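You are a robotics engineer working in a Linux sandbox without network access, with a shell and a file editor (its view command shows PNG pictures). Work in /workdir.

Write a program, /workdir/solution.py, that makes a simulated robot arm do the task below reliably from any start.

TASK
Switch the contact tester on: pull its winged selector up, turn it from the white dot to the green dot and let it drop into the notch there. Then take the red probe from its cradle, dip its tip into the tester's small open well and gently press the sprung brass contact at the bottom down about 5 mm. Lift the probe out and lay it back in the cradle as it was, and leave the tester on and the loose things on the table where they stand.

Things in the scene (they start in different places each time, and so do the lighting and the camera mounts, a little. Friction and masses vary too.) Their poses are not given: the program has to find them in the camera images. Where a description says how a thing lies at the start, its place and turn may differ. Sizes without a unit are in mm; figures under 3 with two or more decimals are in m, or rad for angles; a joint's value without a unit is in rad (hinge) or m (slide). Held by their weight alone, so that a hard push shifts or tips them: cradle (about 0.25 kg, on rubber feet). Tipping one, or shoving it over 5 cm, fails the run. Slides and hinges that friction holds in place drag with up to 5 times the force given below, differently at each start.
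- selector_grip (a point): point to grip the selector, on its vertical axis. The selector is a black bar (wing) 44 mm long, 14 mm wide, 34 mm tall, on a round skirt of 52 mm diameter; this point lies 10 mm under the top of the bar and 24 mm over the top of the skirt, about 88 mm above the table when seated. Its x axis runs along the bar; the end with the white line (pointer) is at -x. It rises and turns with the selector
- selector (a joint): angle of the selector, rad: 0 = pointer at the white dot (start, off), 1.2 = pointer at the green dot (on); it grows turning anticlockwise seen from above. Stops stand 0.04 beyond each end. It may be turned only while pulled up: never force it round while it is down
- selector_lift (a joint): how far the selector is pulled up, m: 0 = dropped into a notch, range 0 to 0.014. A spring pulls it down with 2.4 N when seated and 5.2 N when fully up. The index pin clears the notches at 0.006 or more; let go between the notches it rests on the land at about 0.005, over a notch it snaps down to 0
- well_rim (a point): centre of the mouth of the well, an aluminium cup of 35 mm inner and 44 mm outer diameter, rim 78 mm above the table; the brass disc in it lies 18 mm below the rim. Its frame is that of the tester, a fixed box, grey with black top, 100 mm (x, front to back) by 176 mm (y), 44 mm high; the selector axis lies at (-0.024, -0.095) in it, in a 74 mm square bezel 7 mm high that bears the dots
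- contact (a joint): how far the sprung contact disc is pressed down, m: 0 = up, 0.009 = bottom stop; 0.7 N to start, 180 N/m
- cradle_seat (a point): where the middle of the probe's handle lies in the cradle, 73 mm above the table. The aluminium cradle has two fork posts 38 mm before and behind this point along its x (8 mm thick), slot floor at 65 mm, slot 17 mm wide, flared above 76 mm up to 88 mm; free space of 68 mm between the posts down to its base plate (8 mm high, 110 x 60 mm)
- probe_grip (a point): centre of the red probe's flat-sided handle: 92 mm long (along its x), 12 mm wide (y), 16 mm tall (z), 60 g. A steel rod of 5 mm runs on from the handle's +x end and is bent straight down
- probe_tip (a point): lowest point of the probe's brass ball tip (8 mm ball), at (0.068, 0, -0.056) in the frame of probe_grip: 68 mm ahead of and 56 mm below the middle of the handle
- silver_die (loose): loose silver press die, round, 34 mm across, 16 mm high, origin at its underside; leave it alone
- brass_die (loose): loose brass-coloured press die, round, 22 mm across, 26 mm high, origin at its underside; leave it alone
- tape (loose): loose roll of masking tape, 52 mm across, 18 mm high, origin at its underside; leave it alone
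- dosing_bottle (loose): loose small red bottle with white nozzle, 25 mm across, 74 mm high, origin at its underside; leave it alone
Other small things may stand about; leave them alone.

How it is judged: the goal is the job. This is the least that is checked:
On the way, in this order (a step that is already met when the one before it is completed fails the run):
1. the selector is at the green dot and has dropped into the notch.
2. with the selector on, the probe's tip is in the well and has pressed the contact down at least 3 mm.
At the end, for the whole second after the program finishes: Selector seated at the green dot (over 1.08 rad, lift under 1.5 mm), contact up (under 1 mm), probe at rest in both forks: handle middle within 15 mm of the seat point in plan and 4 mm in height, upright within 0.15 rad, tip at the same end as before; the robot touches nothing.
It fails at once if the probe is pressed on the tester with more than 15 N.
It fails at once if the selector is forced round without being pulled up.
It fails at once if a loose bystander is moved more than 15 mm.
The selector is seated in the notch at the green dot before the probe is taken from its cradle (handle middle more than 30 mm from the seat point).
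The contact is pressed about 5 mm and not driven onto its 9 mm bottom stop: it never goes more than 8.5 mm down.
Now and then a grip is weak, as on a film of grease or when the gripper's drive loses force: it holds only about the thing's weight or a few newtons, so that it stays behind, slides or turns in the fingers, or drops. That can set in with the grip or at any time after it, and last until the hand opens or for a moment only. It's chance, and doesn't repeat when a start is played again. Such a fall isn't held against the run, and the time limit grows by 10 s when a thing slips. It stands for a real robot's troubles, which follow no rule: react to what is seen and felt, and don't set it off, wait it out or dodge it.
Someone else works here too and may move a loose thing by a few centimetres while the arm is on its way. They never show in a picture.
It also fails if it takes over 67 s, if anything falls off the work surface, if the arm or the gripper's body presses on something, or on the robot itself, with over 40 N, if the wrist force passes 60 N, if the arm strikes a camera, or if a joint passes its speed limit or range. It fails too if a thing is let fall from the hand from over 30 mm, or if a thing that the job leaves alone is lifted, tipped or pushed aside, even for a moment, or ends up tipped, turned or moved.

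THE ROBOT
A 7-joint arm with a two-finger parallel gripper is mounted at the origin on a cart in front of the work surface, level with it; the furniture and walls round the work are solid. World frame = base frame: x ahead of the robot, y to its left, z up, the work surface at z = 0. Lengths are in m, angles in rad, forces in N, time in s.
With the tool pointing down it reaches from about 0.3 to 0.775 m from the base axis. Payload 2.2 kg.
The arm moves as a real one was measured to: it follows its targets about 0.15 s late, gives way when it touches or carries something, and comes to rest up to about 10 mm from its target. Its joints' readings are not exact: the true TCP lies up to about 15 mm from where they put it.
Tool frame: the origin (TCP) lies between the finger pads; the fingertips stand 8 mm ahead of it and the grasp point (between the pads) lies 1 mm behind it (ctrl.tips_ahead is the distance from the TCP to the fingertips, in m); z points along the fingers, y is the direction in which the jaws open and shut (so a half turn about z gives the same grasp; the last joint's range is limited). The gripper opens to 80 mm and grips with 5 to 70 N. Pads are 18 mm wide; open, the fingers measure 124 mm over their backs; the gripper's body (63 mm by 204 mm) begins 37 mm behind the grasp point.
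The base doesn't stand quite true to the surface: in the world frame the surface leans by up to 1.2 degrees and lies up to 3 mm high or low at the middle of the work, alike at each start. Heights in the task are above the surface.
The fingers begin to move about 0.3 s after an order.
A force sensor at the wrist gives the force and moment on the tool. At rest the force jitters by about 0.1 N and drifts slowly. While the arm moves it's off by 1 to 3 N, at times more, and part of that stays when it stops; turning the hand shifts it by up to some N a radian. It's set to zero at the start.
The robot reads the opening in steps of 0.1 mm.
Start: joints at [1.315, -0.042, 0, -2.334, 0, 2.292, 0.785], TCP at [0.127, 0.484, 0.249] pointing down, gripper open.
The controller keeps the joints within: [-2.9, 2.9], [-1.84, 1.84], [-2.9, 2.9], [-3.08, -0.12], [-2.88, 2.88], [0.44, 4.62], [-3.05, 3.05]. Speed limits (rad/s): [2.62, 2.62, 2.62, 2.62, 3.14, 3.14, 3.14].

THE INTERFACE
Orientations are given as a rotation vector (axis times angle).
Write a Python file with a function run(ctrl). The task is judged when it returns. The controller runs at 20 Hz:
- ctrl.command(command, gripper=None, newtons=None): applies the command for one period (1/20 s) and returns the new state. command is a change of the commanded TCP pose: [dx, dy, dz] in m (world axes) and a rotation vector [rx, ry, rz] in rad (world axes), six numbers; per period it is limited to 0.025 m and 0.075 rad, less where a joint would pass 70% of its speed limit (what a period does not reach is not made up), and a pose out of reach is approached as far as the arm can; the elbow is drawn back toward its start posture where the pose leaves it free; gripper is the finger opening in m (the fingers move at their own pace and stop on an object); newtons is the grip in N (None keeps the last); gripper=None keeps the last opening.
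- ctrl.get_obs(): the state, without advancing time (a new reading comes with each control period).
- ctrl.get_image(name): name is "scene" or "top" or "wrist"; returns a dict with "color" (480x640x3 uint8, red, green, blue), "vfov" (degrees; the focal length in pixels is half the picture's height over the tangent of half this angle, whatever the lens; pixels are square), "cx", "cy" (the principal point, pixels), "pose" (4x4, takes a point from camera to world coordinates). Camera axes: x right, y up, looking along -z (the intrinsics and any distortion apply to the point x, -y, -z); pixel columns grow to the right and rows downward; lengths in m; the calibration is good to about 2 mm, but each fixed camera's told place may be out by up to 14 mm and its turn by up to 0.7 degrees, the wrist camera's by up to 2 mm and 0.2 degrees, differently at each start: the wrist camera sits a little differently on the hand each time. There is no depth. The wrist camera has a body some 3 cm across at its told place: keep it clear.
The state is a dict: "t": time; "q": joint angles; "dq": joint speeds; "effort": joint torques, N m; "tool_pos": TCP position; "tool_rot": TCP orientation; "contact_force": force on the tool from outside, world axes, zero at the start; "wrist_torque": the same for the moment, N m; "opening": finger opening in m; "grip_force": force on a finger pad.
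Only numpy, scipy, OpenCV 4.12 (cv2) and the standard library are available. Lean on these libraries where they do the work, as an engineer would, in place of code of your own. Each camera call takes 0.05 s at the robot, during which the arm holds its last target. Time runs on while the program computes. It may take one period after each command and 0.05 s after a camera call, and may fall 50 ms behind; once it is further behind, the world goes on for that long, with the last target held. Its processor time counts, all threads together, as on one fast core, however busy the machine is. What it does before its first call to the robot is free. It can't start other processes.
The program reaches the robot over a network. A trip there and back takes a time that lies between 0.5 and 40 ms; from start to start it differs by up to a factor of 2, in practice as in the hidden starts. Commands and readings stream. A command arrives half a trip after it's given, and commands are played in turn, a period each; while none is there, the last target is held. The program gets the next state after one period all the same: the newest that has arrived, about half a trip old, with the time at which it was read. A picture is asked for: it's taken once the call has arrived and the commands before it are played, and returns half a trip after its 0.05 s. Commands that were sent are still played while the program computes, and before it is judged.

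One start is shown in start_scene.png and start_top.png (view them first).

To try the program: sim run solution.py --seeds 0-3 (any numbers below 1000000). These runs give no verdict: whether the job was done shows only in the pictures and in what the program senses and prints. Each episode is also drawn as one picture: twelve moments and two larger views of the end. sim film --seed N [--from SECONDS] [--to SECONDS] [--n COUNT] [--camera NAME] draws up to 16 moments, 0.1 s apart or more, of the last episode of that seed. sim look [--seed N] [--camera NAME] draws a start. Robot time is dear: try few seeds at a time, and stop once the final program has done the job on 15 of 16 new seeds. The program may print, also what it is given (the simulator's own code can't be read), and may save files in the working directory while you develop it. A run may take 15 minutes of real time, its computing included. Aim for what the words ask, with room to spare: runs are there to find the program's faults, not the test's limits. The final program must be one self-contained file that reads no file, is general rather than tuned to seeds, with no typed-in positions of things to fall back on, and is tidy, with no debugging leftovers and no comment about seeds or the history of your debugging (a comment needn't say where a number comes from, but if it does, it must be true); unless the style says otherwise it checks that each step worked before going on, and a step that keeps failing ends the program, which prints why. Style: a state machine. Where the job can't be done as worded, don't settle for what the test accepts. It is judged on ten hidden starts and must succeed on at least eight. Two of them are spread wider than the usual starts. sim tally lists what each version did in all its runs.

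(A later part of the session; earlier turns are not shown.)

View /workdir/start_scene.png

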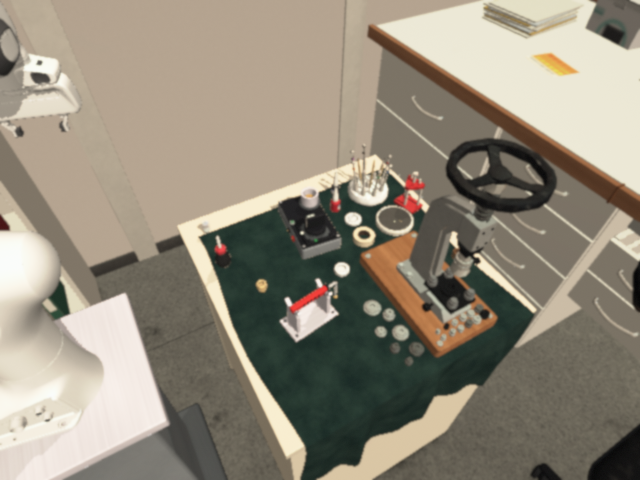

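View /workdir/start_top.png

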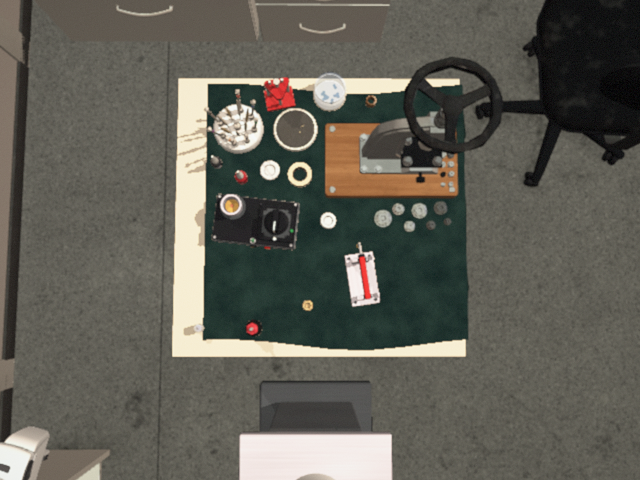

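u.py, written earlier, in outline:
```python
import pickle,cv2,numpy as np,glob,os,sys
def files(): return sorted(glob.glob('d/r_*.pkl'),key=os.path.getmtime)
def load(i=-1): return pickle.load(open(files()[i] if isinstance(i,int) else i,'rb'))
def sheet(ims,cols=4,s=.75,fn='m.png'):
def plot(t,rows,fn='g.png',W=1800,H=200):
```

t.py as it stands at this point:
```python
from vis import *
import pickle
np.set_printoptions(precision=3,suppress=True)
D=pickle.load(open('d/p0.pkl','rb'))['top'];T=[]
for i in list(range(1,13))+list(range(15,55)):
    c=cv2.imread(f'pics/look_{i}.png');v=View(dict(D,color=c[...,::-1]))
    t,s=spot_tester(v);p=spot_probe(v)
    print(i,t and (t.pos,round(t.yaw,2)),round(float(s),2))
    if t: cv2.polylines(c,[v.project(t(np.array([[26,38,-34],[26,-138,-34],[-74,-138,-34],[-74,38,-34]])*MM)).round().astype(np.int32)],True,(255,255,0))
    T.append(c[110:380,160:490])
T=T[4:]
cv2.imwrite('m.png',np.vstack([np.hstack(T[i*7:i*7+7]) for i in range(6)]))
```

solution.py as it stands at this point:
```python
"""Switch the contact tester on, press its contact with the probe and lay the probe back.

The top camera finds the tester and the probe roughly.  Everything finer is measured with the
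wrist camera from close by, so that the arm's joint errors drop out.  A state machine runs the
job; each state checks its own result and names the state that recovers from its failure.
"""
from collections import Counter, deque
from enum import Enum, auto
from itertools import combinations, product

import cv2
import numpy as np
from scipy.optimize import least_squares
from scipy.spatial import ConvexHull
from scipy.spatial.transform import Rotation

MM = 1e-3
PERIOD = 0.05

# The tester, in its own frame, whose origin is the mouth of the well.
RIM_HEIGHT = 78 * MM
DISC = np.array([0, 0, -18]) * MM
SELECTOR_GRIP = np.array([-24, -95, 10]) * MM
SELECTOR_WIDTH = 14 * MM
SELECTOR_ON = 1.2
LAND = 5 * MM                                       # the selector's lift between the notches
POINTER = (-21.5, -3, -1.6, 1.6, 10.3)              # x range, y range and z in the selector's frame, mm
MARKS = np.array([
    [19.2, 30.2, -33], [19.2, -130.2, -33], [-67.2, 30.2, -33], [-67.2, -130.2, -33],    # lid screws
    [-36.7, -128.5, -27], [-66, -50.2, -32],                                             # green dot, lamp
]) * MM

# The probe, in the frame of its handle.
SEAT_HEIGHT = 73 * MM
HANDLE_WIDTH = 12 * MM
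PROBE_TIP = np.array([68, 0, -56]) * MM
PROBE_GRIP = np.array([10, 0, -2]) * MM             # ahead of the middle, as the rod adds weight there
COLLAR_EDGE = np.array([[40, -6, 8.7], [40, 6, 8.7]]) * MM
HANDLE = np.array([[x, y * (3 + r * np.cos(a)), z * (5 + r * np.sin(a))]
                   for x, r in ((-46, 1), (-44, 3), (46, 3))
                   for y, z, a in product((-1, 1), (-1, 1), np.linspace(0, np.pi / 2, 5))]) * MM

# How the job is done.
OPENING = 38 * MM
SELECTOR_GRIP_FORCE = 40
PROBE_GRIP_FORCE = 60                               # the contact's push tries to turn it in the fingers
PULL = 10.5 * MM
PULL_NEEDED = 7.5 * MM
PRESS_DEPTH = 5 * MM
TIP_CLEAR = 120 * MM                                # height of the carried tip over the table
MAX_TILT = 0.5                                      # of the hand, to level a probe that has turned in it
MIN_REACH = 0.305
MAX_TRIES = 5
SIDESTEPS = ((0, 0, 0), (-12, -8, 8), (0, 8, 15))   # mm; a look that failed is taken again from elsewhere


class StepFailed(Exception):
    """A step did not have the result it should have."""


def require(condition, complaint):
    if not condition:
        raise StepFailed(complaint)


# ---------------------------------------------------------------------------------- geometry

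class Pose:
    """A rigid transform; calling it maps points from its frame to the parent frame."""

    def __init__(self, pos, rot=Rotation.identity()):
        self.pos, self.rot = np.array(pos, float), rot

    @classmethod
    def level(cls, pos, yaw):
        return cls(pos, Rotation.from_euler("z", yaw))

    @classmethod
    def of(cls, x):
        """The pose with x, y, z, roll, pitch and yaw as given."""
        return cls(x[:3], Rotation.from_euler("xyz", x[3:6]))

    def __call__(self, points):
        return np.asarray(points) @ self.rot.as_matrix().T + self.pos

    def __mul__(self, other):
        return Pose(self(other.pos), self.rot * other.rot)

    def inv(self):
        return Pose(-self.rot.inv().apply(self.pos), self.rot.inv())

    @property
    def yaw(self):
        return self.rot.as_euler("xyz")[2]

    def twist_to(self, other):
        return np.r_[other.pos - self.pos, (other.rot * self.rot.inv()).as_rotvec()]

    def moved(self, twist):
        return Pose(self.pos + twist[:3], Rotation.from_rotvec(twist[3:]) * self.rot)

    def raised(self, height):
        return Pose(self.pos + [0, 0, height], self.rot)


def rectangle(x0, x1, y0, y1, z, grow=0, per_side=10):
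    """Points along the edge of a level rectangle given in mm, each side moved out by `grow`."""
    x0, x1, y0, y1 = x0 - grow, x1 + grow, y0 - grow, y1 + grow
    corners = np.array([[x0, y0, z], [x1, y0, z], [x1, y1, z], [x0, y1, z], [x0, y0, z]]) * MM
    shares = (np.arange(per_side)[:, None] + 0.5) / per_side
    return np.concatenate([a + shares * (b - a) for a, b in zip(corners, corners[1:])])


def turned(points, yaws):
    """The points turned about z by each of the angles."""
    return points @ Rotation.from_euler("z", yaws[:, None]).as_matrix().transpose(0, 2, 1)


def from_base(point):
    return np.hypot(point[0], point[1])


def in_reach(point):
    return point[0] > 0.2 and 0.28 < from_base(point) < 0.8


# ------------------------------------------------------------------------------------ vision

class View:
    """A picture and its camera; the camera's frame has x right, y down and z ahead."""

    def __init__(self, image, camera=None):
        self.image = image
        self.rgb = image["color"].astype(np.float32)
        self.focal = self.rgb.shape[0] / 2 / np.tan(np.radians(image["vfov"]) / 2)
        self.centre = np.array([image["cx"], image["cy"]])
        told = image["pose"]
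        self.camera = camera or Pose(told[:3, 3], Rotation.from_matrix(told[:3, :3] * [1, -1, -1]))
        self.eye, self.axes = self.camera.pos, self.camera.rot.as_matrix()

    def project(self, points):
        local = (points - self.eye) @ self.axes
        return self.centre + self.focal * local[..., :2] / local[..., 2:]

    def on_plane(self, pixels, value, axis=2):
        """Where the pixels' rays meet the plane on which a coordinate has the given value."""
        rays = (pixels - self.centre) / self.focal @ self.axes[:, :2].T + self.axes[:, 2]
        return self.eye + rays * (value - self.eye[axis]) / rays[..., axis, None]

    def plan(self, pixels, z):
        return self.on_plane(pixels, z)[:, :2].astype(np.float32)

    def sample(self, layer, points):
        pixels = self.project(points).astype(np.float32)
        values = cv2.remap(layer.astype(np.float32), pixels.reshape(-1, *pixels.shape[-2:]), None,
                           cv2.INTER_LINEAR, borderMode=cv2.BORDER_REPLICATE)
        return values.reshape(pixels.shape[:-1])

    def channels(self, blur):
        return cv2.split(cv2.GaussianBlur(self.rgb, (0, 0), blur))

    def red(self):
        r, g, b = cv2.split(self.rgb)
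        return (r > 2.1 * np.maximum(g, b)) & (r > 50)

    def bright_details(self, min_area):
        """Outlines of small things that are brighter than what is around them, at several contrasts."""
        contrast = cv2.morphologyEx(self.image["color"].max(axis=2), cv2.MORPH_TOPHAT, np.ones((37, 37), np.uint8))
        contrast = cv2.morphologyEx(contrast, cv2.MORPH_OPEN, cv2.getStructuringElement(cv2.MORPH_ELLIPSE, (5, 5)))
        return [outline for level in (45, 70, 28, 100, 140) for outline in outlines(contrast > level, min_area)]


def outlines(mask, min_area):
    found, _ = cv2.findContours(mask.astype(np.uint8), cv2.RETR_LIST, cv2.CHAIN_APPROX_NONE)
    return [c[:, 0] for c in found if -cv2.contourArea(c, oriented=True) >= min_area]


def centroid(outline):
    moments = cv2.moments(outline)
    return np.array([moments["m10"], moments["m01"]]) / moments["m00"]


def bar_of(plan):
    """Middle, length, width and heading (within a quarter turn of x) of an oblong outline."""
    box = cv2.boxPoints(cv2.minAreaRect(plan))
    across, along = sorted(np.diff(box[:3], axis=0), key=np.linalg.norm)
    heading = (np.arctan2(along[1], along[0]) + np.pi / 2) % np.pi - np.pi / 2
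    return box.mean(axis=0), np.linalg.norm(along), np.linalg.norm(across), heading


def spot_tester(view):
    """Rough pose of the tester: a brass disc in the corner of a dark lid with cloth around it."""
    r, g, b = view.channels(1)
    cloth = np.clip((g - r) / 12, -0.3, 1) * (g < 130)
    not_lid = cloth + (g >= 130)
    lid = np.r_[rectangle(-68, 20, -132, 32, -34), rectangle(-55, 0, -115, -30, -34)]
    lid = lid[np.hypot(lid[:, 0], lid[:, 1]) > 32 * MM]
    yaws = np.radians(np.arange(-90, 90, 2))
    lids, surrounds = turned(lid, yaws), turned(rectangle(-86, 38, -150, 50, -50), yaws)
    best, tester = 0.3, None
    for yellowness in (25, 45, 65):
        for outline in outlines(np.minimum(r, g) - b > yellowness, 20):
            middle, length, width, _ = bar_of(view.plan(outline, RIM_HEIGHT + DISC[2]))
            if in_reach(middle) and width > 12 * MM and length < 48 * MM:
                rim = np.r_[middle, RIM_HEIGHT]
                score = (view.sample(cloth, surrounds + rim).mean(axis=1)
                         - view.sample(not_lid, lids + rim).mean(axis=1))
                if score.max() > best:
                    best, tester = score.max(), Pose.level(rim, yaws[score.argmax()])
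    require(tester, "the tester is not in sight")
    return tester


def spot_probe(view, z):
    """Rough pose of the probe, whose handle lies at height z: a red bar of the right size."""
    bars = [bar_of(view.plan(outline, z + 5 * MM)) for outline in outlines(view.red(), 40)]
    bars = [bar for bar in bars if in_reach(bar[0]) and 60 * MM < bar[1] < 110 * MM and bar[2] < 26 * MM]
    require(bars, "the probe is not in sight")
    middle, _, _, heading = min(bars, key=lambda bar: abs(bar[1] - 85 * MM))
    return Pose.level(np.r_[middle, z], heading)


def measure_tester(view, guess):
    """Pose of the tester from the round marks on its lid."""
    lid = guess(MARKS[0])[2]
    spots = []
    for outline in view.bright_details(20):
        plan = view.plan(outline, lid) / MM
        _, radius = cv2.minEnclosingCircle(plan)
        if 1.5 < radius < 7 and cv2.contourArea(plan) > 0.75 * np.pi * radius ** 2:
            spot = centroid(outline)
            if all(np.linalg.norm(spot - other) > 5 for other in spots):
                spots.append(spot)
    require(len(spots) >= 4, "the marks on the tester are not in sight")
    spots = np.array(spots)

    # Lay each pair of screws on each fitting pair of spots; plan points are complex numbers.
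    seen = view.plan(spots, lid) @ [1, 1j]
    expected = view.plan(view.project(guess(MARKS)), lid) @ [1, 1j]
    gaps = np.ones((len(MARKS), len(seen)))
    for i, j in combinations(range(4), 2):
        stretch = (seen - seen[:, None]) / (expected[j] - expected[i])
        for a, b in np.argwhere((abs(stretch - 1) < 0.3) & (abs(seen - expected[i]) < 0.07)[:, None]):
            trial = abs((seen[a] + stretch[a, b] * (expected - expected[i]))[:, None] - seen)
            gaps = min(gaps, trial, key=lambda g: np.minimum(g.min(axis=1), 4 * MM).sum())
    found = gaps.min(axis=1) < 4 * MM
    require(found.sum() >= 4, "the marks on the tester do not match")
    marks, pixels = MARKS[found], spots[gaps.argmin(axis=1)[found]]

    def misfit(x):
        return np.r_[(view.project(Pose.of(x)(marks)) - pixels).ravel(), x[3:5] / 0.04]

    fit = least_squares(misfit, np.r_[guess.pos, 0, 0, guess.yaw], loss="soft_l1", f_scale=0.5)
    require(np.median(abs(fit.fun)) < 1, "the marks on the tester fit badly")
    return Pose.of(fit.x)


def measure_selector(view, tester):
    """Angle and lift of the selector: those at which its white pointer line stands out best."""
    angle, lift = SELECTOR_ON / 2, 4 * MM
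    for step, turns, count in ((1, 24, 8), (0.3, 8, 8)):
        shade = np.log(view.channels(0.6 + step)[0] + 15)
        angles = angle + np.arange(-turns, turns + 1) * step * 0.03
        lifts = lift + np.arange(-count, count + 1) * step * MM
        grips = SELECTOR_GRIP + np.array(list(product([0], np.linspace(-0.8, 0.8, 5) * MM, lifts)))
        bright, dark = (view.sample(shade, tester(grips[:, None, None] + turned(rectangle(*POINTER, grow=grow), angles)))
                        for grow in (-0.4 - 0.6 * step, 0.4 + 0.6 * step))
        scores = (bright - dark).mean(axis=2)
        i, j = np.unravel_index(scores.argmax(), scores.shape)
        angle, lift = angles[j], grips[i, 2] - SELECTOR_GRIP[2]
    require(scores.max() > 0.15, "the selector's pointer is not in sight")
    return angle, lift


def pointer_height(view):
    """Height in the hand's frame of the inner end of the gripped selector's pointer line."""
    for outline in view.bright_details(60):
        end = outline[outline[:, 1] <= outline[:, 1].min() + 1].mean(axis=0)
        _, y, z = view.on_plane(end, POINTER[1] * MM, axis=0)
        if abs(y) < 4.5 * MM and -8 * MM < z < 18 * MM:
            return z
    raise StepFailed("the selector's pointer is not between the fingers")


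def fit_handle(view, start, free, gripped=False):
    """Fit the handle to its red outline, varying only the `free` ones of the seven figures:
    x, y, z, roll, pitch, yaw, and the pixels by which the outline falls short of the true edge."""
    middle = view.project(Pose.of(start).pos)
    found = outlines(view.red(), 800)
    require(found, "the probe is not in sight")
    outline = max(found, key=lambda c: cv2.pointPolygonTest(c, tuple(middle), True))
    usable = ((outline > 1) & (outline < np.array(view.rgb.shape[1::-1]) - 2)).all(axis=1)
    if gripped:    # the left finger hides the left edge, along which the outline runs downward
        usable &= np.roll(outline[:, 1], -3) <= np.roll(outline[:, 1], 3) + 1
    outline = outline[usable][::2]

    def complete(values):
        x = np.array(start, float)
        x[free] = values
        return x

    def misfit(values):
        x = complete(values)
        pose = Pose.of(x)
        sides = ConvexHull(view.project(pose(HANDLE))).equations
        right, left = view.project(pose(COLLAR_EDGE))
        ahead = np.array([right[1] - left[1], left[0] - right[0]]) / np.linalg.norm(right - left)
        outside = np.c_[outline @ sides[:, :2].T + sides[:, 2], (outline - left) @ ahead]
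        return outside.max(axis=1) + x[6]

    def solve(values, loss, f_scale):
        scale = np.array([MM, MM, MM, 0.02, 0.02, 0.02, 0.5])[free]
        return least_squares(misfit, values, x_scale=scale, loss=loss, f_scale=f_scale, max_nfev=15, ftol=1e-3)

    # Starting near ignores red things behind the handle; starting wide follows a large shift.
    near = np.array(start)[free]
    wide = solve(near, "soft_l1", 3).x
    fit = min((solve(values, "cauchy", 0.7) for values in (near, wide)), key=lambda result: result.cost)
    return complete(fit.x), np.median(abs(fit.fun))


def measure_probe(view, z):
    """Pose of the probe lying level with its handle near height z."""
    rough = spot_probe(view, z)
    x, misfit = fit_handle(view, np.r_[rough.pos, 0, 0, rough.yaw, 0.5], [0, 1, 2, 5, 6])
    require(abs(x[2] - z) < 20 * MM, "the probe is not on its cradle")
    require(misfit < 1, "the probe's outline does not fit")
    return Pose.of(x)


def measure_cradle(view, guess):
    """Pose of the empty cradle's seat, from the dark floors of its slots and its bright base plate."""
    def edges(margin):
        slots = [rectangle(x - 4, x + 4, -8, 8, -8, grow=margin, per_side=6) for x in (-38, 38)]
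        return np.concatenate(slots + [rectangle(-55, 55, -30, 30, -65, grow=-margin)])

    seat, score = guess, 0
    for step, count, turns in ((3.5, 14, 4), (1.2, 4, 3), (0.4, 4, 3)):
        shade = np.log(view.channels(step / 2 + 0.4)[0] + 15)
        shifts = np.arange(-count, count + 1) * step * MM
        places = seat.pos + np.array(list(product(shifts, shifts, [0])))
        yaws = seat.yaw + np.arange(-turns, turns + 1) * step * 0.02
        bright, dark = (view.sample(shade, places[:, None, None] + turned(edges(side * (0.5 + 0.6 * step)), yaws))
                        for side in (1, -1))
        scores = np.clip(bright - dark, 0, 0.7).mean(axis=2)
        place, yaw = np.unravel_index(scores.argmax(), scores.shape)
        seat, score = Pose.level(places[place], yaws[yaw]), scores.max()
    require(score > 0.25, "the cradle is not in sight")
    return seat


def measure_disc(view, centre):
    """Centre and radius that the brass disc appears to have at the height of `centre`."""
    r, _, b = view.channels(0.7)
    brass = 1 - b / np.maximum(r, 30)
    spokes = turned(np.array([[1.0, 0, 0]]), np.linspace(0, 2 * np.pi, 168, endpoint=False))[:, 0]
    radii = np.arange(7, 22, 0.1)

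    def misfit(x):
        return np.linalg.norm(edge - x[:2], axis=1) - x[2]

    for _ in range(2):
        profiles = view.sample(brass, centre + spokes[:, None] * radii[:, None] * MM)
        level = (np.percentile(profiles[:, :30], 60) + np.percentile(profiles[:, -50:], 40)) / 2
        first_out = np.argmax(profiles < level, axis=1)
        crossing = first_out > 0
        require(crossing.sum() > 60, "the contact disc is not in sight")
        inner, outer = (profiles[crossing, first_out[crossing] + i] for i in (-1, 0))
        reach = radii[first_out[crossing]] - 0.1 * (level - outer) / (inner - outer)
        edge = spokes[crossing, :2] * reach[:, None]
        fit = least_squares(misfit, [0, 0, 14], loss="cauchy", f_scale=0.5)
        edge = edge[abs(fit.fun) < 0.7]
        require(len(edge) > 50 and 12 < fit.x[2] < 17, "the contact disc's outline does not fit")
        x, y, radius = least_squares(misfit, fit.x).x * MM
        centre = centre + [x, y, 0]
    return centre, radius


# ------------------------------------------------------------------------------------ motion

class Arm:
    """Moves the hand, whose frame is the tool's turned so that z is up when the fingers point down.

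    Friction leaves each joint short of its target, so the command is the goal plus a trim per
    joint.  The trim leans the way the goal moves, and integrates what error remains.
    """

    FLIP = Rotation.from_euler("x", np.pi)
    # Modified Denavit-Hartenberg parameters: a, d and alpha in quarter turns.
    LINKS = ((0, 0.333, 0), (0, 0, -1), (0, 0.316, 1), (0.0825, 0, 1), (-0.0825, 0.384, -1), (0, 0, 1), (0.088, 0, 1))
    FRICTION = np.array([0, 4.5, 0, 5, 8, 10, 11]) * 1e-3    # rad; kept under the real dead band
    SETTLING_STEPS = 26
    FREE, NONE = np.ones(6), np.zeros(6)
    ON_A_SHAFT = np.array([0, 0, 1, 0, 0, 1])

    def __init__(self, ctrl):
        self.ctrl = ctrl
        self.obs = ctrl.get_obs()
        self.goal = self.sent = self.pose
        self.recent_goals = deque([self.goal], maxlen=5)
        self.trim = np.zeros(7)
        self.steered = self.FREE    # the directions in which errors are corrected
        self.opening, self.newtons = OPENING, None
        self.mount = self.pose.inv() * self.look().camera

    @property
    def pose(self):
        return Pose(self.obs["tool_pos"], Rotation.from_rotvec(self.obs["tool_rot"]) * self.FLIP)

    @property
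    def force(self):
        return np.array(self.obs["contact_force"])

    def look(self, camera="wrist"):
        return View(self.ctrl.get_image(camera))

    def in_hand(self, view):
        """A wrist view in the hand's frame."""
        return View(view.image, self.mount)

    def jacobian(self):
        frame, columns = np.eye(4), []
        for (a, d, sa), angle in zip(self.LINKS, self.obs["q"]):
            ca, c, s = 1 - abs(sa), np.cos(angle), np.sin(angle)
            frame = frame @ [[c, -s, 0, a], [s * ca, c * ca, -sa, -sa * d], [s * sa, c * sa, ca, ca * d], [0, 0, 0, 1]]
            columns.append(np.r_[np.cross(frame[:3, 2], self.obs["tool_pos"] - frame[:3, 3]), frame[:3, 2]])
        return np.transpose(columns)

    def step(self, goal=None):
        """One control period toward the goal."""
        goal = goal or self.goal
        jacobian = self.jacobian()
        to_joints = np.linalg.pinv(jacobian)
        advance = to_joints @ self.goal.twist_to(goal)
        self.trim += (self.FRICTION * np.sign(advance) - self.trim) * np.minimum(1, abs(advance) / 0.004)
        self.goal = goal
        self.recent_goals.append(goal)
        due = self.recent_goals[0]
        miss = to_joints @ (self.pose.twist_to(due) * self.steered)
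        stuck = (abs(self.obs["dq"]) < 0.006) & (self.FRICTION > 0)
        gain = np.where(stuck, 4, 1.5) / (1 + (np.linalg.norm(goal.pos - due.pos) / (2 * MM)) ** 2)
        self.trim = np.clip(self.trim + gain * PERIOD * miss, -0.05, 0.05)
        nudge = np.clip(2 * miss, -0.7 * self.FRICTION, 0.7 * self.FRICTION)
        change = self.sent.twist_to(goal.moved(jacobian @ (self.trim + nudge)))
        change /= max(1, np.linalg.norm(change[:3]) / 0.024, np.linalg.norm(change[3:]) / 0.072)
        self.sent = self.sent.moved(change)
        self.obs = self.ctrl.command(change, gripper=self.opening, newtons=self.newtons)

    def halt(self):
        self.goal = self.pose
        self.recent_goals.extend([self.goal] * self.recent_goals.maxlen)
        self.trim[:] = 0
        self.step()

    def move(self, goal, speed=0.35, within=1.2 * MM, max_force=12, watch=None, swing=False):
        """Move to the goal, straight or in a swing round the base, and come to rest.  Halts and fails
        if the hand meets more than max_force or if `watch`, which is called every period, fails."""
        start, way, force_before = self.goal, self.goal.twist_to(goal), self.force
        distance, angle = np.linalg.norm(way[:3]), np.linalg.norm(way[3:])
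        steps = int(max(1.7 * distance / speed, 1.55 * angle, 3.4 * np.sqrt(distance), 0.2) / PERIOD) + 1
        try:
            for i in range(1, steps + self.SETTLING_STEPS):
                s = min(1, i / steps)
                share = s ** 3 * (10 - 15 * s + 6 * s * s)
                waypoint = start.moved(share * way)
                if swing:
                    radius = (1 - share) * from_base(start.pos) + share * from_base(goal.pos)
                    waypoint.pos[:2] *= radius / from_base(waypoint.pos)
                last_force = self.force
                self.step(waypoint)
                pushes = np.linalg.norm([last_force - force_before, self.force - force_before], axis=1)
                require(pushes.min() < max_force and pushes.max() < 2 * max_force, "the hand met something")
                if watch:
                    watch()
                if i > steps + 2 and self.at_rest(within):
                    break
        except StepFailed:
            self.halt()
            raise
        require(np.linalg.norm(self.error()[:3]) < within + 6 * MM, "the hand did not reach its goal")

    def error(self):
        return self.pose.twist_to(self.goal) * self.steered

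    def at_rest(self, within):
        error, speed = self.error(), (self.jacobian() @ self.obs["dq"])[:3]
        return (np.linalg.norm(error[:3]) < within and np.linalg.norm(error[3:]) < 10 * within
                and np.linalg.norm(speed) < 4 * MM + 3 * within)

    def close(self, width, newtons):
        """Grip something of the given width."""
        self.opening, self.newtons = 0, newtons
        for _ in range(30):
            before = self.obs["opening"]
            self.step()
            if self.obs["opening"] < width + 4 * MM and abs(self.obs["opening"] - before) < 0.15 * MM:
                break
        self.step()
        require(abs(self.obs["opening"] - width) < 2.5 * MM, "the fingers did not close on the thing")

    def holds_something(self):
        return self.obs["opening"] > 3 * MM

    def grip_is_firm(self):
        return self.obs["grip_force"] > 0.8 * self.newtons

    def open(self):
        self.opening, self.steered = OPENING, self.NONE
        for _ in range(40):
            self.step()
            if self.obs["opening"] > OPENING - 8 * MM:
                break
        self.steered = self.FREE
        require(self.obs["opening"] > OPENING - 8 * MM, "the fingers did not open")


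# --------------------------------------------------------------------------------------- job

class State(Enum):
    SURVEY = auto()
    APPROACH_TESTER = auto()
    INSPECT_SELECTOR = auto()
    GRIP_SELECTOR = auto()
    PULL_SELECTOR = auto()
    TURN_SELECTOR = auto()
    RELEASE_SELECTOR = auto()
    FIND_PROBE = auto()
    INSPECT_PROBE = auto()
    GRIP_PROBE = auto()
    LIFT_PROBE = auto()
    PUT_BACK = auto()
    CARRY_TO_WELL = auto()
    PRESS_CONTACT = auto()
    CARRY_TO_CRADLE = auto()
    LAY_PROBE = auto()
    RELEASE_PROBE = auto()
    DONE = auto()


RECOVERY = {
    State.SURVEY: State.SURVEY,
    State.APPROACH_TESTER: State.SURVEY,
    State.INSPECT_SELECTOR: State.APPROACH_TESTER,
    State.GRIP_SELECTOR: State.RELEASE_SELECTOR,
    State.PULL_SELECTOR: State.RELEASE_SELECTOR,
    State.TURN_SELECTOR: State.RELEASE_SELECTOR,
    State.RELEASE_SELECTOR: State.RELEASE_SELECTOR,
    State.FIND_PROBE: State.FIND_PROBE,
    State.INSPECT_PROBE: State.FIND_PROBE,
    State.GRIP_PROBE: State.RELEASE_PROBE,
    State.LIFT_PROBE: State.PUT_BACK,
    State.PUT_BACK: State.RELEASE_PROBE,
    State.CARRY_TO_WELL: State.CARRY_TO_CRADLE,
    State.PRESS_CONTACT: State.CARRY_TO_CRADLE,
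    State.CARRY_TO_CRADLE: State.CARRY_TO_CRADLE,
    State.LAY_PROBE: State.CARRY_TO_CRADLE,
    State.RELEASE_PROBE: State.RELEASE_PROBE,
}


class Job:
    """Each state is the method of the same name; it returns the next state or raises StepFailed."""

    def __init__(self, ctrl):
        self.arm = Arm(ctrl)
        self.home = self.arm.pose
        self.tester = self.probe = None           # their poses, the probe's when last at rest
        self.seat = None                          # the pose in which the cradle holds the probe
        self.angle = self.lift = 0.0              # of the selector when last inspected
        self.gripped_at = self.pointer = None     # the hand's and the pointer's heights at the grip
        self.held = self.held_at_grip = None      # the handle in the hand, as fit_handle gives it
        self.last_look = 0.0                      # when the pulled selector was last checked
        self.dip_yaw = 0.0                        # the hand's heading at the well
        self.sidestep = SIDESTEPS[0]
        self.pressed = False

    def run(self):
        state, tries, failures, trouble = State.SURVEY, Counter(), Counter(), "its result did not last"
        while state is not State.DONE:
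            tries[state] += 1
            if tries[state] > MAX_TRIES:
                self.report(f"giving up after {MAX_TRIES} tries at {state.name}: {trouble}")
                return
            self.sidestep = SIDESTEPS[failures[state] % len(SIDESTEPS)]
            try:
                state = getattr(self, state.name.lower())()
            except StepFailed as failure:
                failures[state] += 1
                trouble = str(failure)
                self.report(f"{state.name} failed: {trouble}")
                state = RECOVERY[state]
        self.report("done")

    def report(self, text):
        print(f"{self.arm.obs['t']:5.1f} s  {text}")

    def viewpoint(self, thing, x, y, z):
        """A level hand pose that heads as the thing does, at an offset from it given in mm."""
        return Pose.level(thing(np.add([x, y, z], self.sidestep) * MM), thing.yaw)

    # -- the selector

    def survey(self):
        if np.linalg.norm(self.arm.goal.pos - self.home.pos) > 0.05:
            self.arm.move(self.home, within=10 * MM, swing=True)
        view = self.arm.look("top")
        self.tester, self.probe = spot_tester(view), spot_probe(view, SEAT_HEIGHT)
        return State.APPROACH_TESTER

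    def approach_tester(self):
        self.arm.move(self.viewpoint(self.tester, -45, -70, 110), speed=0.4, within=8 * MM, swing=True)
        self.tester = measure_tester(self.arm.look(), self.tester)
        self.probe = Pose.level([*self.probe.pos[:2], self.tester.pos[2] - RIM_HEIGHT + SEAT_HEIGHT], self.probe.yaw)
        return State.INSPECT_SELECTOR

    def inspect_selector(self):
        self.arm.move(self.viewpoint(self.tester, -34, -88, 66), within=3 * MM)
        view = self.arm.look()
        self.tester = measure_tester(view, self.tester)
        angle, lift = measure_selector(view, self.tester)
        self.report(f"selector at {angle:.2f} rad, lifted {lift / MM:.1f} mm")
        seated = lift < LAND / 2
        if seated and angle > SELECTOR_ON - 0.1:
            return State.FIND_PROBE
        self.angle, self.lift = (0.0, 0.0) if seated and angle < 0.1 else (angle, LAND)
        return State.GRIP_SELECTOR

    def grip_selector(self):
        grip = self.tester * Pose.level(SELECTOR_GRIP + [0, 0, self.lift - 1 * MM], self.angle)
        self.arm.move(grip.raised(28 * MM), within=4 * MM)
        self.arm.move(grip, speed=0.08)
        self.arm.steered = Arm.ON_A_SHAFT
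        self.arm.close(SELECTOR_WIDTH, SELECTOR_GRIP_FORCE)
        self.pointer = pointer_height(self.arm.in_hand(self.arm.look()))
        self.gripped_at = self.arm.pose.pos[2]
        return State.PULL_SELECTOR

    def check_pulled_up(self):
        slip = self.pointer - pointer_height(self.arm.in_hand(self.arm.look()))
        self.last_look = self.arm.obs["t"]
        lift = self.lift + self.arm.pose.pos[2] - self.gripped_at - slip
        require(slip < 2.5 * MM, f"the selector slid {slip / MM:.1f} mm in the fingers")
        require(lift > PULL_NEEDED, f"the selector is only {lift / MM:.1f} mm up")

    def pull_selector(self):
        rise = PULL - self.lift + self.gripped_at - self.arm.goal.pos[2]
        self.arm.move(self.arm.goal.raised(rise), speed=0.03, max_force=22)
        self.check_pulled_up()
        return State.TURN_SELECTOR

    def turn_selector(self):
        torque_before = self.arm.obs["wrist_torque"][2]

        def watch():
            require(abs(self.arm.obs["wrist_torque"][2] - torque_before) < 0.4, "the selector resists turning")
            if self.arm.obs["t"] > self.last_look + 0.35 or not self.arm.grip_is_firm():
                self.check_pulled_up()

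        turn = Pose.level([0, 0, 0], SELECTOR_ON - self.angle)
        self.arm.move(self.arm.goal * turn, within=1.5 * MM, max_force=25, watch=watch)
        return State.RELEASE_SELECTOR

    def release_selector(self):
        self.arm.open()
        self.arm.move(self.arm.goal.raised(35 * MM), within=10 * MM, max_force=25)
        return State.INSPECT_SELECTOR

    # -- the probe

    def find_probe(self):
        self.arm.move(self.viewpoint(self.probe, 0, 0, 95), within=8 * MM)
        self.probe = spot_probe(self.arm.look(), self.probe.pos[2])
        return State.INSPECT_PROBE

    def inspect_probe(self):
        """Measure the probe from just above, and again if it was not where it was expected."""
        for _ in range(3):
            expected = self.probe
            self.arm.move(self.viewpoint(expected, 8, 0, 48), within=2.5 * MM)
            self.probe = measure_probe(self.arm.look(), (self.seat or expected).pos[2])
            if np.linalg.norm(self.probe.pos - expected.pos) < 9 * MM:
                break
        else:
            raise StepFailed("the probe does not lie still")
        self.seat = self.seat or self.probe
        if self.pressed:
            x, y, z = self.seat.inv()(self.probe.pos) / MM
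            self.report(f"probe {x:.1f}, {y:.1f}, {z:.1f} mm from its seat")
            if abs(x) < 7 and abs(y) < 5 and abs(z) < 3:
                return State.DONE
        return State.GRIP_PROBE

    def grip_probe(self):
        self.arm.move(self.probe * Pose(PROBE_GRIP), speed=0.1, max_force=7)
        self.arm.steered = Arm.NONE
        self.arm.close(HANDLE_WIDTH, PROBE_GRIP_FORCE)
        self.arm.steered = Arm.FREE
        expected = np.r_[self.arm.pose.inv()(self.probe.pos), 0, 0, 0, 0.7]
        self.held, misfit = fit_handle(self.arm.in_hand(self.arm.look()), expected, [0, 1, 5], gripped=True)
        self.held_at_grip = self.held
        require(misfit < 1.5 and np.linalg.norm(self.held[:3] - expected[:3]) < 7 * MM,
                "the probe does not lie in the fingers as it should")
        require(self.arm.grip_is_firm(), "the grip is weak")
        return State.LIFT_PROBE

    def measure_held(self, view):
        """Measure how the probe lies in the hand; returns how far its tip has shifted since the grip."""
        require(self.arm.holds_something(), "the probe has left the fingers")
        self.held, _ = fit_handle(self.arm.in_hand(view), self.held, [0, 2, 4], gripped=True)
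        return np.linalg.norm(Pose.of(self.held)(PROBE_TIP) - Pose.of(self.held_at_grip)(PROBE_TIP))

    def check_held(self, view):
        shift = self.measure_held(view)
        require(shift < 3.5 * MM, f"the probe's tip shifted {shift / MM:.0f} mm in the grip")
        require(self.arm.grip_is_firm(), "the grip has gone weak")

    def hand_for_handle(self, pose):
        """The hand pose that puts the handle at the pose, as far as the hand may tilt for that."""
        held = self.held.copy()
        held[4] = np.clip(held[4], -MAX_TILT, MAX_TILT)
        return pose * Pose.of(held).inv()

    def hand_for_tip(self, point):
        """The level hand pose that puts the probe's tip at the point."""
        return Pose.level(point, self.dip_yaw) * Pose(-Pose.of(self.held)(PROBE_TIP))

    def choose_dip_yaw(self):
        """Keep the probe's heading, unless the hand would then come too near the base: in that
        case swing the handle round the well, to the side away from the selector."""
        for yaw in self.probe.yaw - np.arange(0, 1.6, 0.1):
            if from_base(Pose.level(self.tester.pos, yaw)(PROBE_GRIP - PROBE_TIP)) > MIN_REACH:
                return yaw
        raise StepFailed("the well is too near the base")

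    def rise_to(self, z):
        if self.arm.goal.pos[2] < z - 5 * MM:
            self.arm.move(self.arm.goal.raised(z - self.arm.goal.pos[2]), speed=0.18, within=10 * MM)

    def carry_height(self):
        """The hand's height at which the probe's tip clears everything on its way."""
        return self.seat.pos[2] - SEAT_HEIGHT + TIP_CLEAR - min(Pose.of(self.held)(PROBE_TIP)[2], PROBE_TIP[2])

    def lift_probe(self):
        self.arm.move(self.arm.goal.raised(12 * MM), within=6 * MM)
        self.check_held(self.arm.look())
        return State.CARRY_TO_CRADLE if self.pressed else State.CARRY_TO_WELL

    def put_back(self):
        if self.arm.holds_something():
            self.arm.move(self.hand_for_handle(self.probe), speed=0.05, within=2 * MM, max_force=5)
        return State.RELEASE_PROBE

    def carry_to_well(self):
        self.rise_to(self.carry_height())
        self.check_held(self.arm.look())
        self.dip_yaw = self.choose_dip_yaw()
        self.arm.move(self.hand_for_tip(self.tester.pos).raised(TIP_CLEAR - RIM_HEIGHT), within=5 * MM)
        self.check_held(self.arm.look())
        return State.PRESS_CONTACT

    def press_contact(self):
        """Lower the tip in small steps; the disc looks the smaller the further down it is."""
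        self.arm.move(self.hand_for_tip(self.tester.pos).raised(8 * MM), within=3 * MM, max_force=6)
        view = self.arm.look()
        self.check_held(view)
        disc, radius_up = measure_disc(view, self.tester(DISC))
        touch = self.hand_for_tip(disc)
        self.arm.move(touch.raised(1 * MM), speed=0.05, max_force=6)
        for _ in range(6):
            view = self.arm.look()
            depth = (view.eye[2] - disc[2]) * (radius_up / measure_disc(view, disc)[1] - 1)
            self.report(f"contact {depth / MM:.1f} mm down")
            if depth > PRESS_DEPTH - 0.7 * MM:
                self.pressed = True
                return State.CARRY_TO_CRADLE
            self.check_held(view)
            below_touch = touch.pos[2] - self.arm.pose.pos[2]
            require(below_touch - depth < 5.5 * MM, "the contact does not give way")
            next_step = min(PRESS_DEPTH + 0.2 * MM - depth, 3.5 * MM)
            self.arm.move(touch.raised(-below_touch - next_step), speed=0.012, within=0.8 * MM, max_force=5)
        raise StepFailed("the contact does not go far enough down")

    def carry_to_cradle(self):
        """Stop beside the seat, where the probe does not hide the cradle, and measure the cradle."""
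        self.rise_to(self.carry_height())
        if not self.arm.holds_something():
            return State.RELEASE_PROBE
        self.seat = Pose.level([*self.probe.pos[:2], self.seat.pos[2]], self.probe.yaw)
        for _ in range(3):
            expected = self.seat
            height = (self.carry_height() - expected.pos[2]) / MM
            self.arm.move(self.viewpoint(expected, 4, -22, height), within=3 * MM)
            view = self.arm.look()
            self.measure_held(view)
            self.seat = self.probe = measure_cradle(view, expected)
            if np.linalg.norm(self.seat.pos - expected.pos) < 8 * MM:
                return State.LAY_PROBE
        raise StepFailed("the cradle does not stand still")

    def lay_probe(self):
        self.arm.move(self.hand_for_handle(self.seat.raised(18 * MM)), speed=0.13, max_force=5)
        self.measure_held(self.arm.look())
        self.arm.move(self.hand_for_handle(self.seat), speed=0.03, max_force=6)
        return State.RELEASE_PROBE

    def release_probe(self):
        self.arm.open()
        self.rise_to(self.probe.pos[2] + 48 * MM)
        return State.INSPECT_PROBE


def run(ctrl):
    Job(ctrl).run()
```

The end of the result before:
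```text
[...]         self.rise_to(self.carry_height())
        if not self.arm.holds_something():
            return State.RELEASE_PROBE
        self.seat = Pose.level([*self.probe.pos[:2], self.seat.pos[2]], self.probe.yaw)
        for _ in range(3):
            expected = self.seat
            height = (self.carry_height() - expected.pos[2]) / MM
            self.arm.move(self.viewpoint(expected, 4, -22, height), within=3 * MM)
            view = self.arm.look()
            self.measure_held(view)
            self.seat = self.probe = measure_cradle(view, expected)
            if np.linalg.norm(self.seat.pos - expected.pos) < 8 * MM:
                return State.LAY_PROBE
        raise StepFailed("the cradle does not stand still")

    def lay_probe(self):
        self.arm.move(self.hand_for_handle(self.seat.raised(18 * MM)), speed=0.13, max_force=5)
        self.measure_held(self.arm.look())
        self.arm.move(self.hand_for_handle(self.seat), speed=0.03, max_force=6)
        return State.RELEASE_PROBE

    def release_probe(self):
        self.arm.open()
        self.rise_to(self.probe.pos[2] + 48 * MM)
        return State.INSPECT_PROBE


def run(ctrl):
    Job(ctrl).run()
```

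```bash
cd /workdir; cat > t7.py <<'E'
from u import *
from solution import *
H=lambda o:Pose(o['tool_pos'],Rotation.from_rotvec(o['tool_rot'])*Arm.FLIP)
out=[];dk=[]
for f in files()[5:]:
  L,I=load(f);m=[];d=[]
  for i in I:
    if i['state'] in('inspect_probe','find_probe','lay_probe','press_contact','carry_to_well'):
      v=View(i);o=outlines(v.red(),800)
      if not o:continue
      k=np.zeros((480,640),np.uint8);cv2.fillPoly(k,[max(o,key=len)],1);k=cv2.erode(k,np.ones((7,7)))>0;p=v.rgb[k];m.append(np.percentile(p[:,0]/p[:,1:].max(1),3));d.append(np.percentile(p[:,0],10))
  if m:out.append(min(m));dk.append(min(d))
print(np.sort(out),np.sort(dk))
L,I=load();i=[i for i in I if i['state']=='lay_probe'][0];mount=H(I[0]['obs']).inv()*View(I[0]).camera;h=i['held']
for pitch,dz in[(.1,0),(.3,-3),(.5,0),(.65,-4),(-.3,0),(-.5,0),(0,-9)]:
  T=Pose([0,0,dz*MM],Rotation.from_euler('y',pitch))*Pose.of(h);v=View(i,mount);c=np.full((480,640,3),50,np.uint8)
  P=lambda p:cv2.convexHull((v.project(T(p))*16).round().astype(np.int32))
  cv2.fillConvexPoly(c,P(HANDLE),(200,30,30),cv2.LINE_8,4);cv2.fillConvexPoly(c,P(np.array(list(product((40,46.2),(-6.7,6.7),(-8.7,8.7))))*MM),(20,20,20),cv2.LINE_8,4)
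  c[360:,:360]=40
  x,m=fit_handle(View(dict(i,color=c),mount),h,[0,2,4],True);print(pitch,dz,x[4].round(2),(x[:3]-T.pos)*1e3,m.round(2))
E
python3 t7.py; awk 'length>120' solution.py
```

```text
[0.94 2.19 2.3  2.38 2.38 2.6  2.63 3.15 3.36 3.39 3.58 3.62 3.64 3.83 3.92 4.36 4.46 4.62 4.62 4.63 4.81 4.83 5.26 5.37 5.43 5.51 5.67 5.69 6.08] [ 18.   94.   95.  103.  106.  106.  109.  110.  110.  111.  111.  113.  115.  115.  117.  119.  122.  122.  124.  126.  126.  128.  130.8 134.  138.  139.  142.  148.  185. ]
0.1 0 0.09 [0.19 0.   0.7 ] 0.19
0.3 -3 0.29 [ 0.29 -0.    0.79] 0.16
0.5 0 0.49 [-0.43 -0.    1.12] 0.2
0.65 -4 0.63 [-2.4  0.   2.8] 0.2
-0.3 0 -0.31 [ 0.3  -0.    0.68] 0.25
-0.5 0 -0.51 [17.36 -0.   10.09] 2.1
0 -9 -0.01 [0.25 0.   0.79] 0.19
        bright, dark = (view.sample(shade, tester(grips[:, None, None] + turned(rectangle(*POINTER, grow=grow), angles)))
```

```bash
cd /workdir; python3 - <<'E'
s=open('solution.py').read()
def rep(a,b,n=1):
    global s
    assert s.count(a)>=1,a
    s=s.replace(a,b)
rep('''        return (r > 2.1 * np.maximum(g, b)) & (r > 50)
''','''        excess = r - np.maximum(g, b)
        return (excess > 0.4 * r) & (excess > 25) & (g - b < 0.3 * excess)
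''')
rep('''        bright, dark = (view.sample(shade, tester(grips[:, None, None] + turned(rectangle(*POINTER, grow=grow), angles)))
                        for grow in (-0.4 - 0.6 * step, 0.4 + 0.6 * step))
''','''        edges = (turned(rectangle(*POINTER, grow=side * (0.4 + 0.6 * step)), angles) for side in (-1, 1))
        bright, dark = (view.sample(shade, tester(grips[:, None, None] + edge)) for edge in edges)
''')
rep('MAX_TRIES = 5','MAX_TRIES = 6')
rep('''job; each state checks its own result and names the state that recovers from its failure.''','''job; each state checks its own result, and RECOVERY names the state that follows a failure.''')
rep('MIN_REACH = 0.305\n','MIN_REACH = 0.305                                   # of the hand from the base axis\n')
open('solution.py','w').write(s)
E
cat > t8.py <<'E'
from u import *
from solution import *
import solution
H=lambda o:Pose(o['tool_pos'],Rotation.from_rotvec(o['tool_rot'])*Arm.FLIP)
new=View.red;old=lambda s:(s.rgb[...,0]>2.1*s.rgb[...,1:].max(2))&(s.rgb[...,0]>50)
D=[];V=[];SC=[]
for f in files()[5:]:
  L,I=load(f);mount=H(I[0]['obs']).inv()*View(I[0]).camera;h=None;sh=[0]
  for i in I:
    s=i['state']
    try:
      if s=='survey':spot_probe(View(i),.073)
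      if s=='find_probe':spot_probe(View(i),.078)
      if s=='inspect_probe':
        View.red=old;a=measure_probe(View(i),.078);View.red=new;b=measure_probe(View(i),.078);D.append((b.pos-a.pos)*1e3)
      View.red=new
      if s=='grip_probe':h0=h=fit_handle(View(i,mount),np.r_[H(i['obs']).inv()(b.pos),0,0,0,.7],[0,1,5],True)[0]
      if s in('press_contact','lay_probe','carry_to_well','carry_to_cradle'):
        h,m=fit_handle(View(i,mount),h,[0,2,4],True);sh.append(np.linalg.norm(Pose.of(h)(PROBE_TIP)-Pose.of(h0)(PROBE_TIP))*1e3)
    except StepFailed as e:print(f,s,e)
  V.append(max(sh))
View.red=new
D=np.array(D);print(D.mean(0),abs(D).max(0));print(np.sort(V))
T=pickle.load(open('d/p0.pkl','rb'))['top'];n=0
for i in list(range(1,13))+list(range(15,55)):
    v=View(dict(T,color=cv2.imread(f'pics/look_{i}.png')[...,::-1]));View.red=old;a=spot_probe(v,.073);View.red=new;b=spot_probe(v,.073);spot_tester(v);n=max(n,np.linalg.norm(a.pos-b.pos))
print(n)
E
python3 t8.py
```

```text
Traceback (most recent call last):
  File "/workdir/t8.py", line 17, in <module>
    if s=='grip_probe':h0=h=fit_handle(View(i,mount),np.r_[H(i['obs']).inv()(b.pos),0,0,0,.7],[0,1,5],True)[0]
                                                                             ^
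NameError: name 'b' is not defined
```

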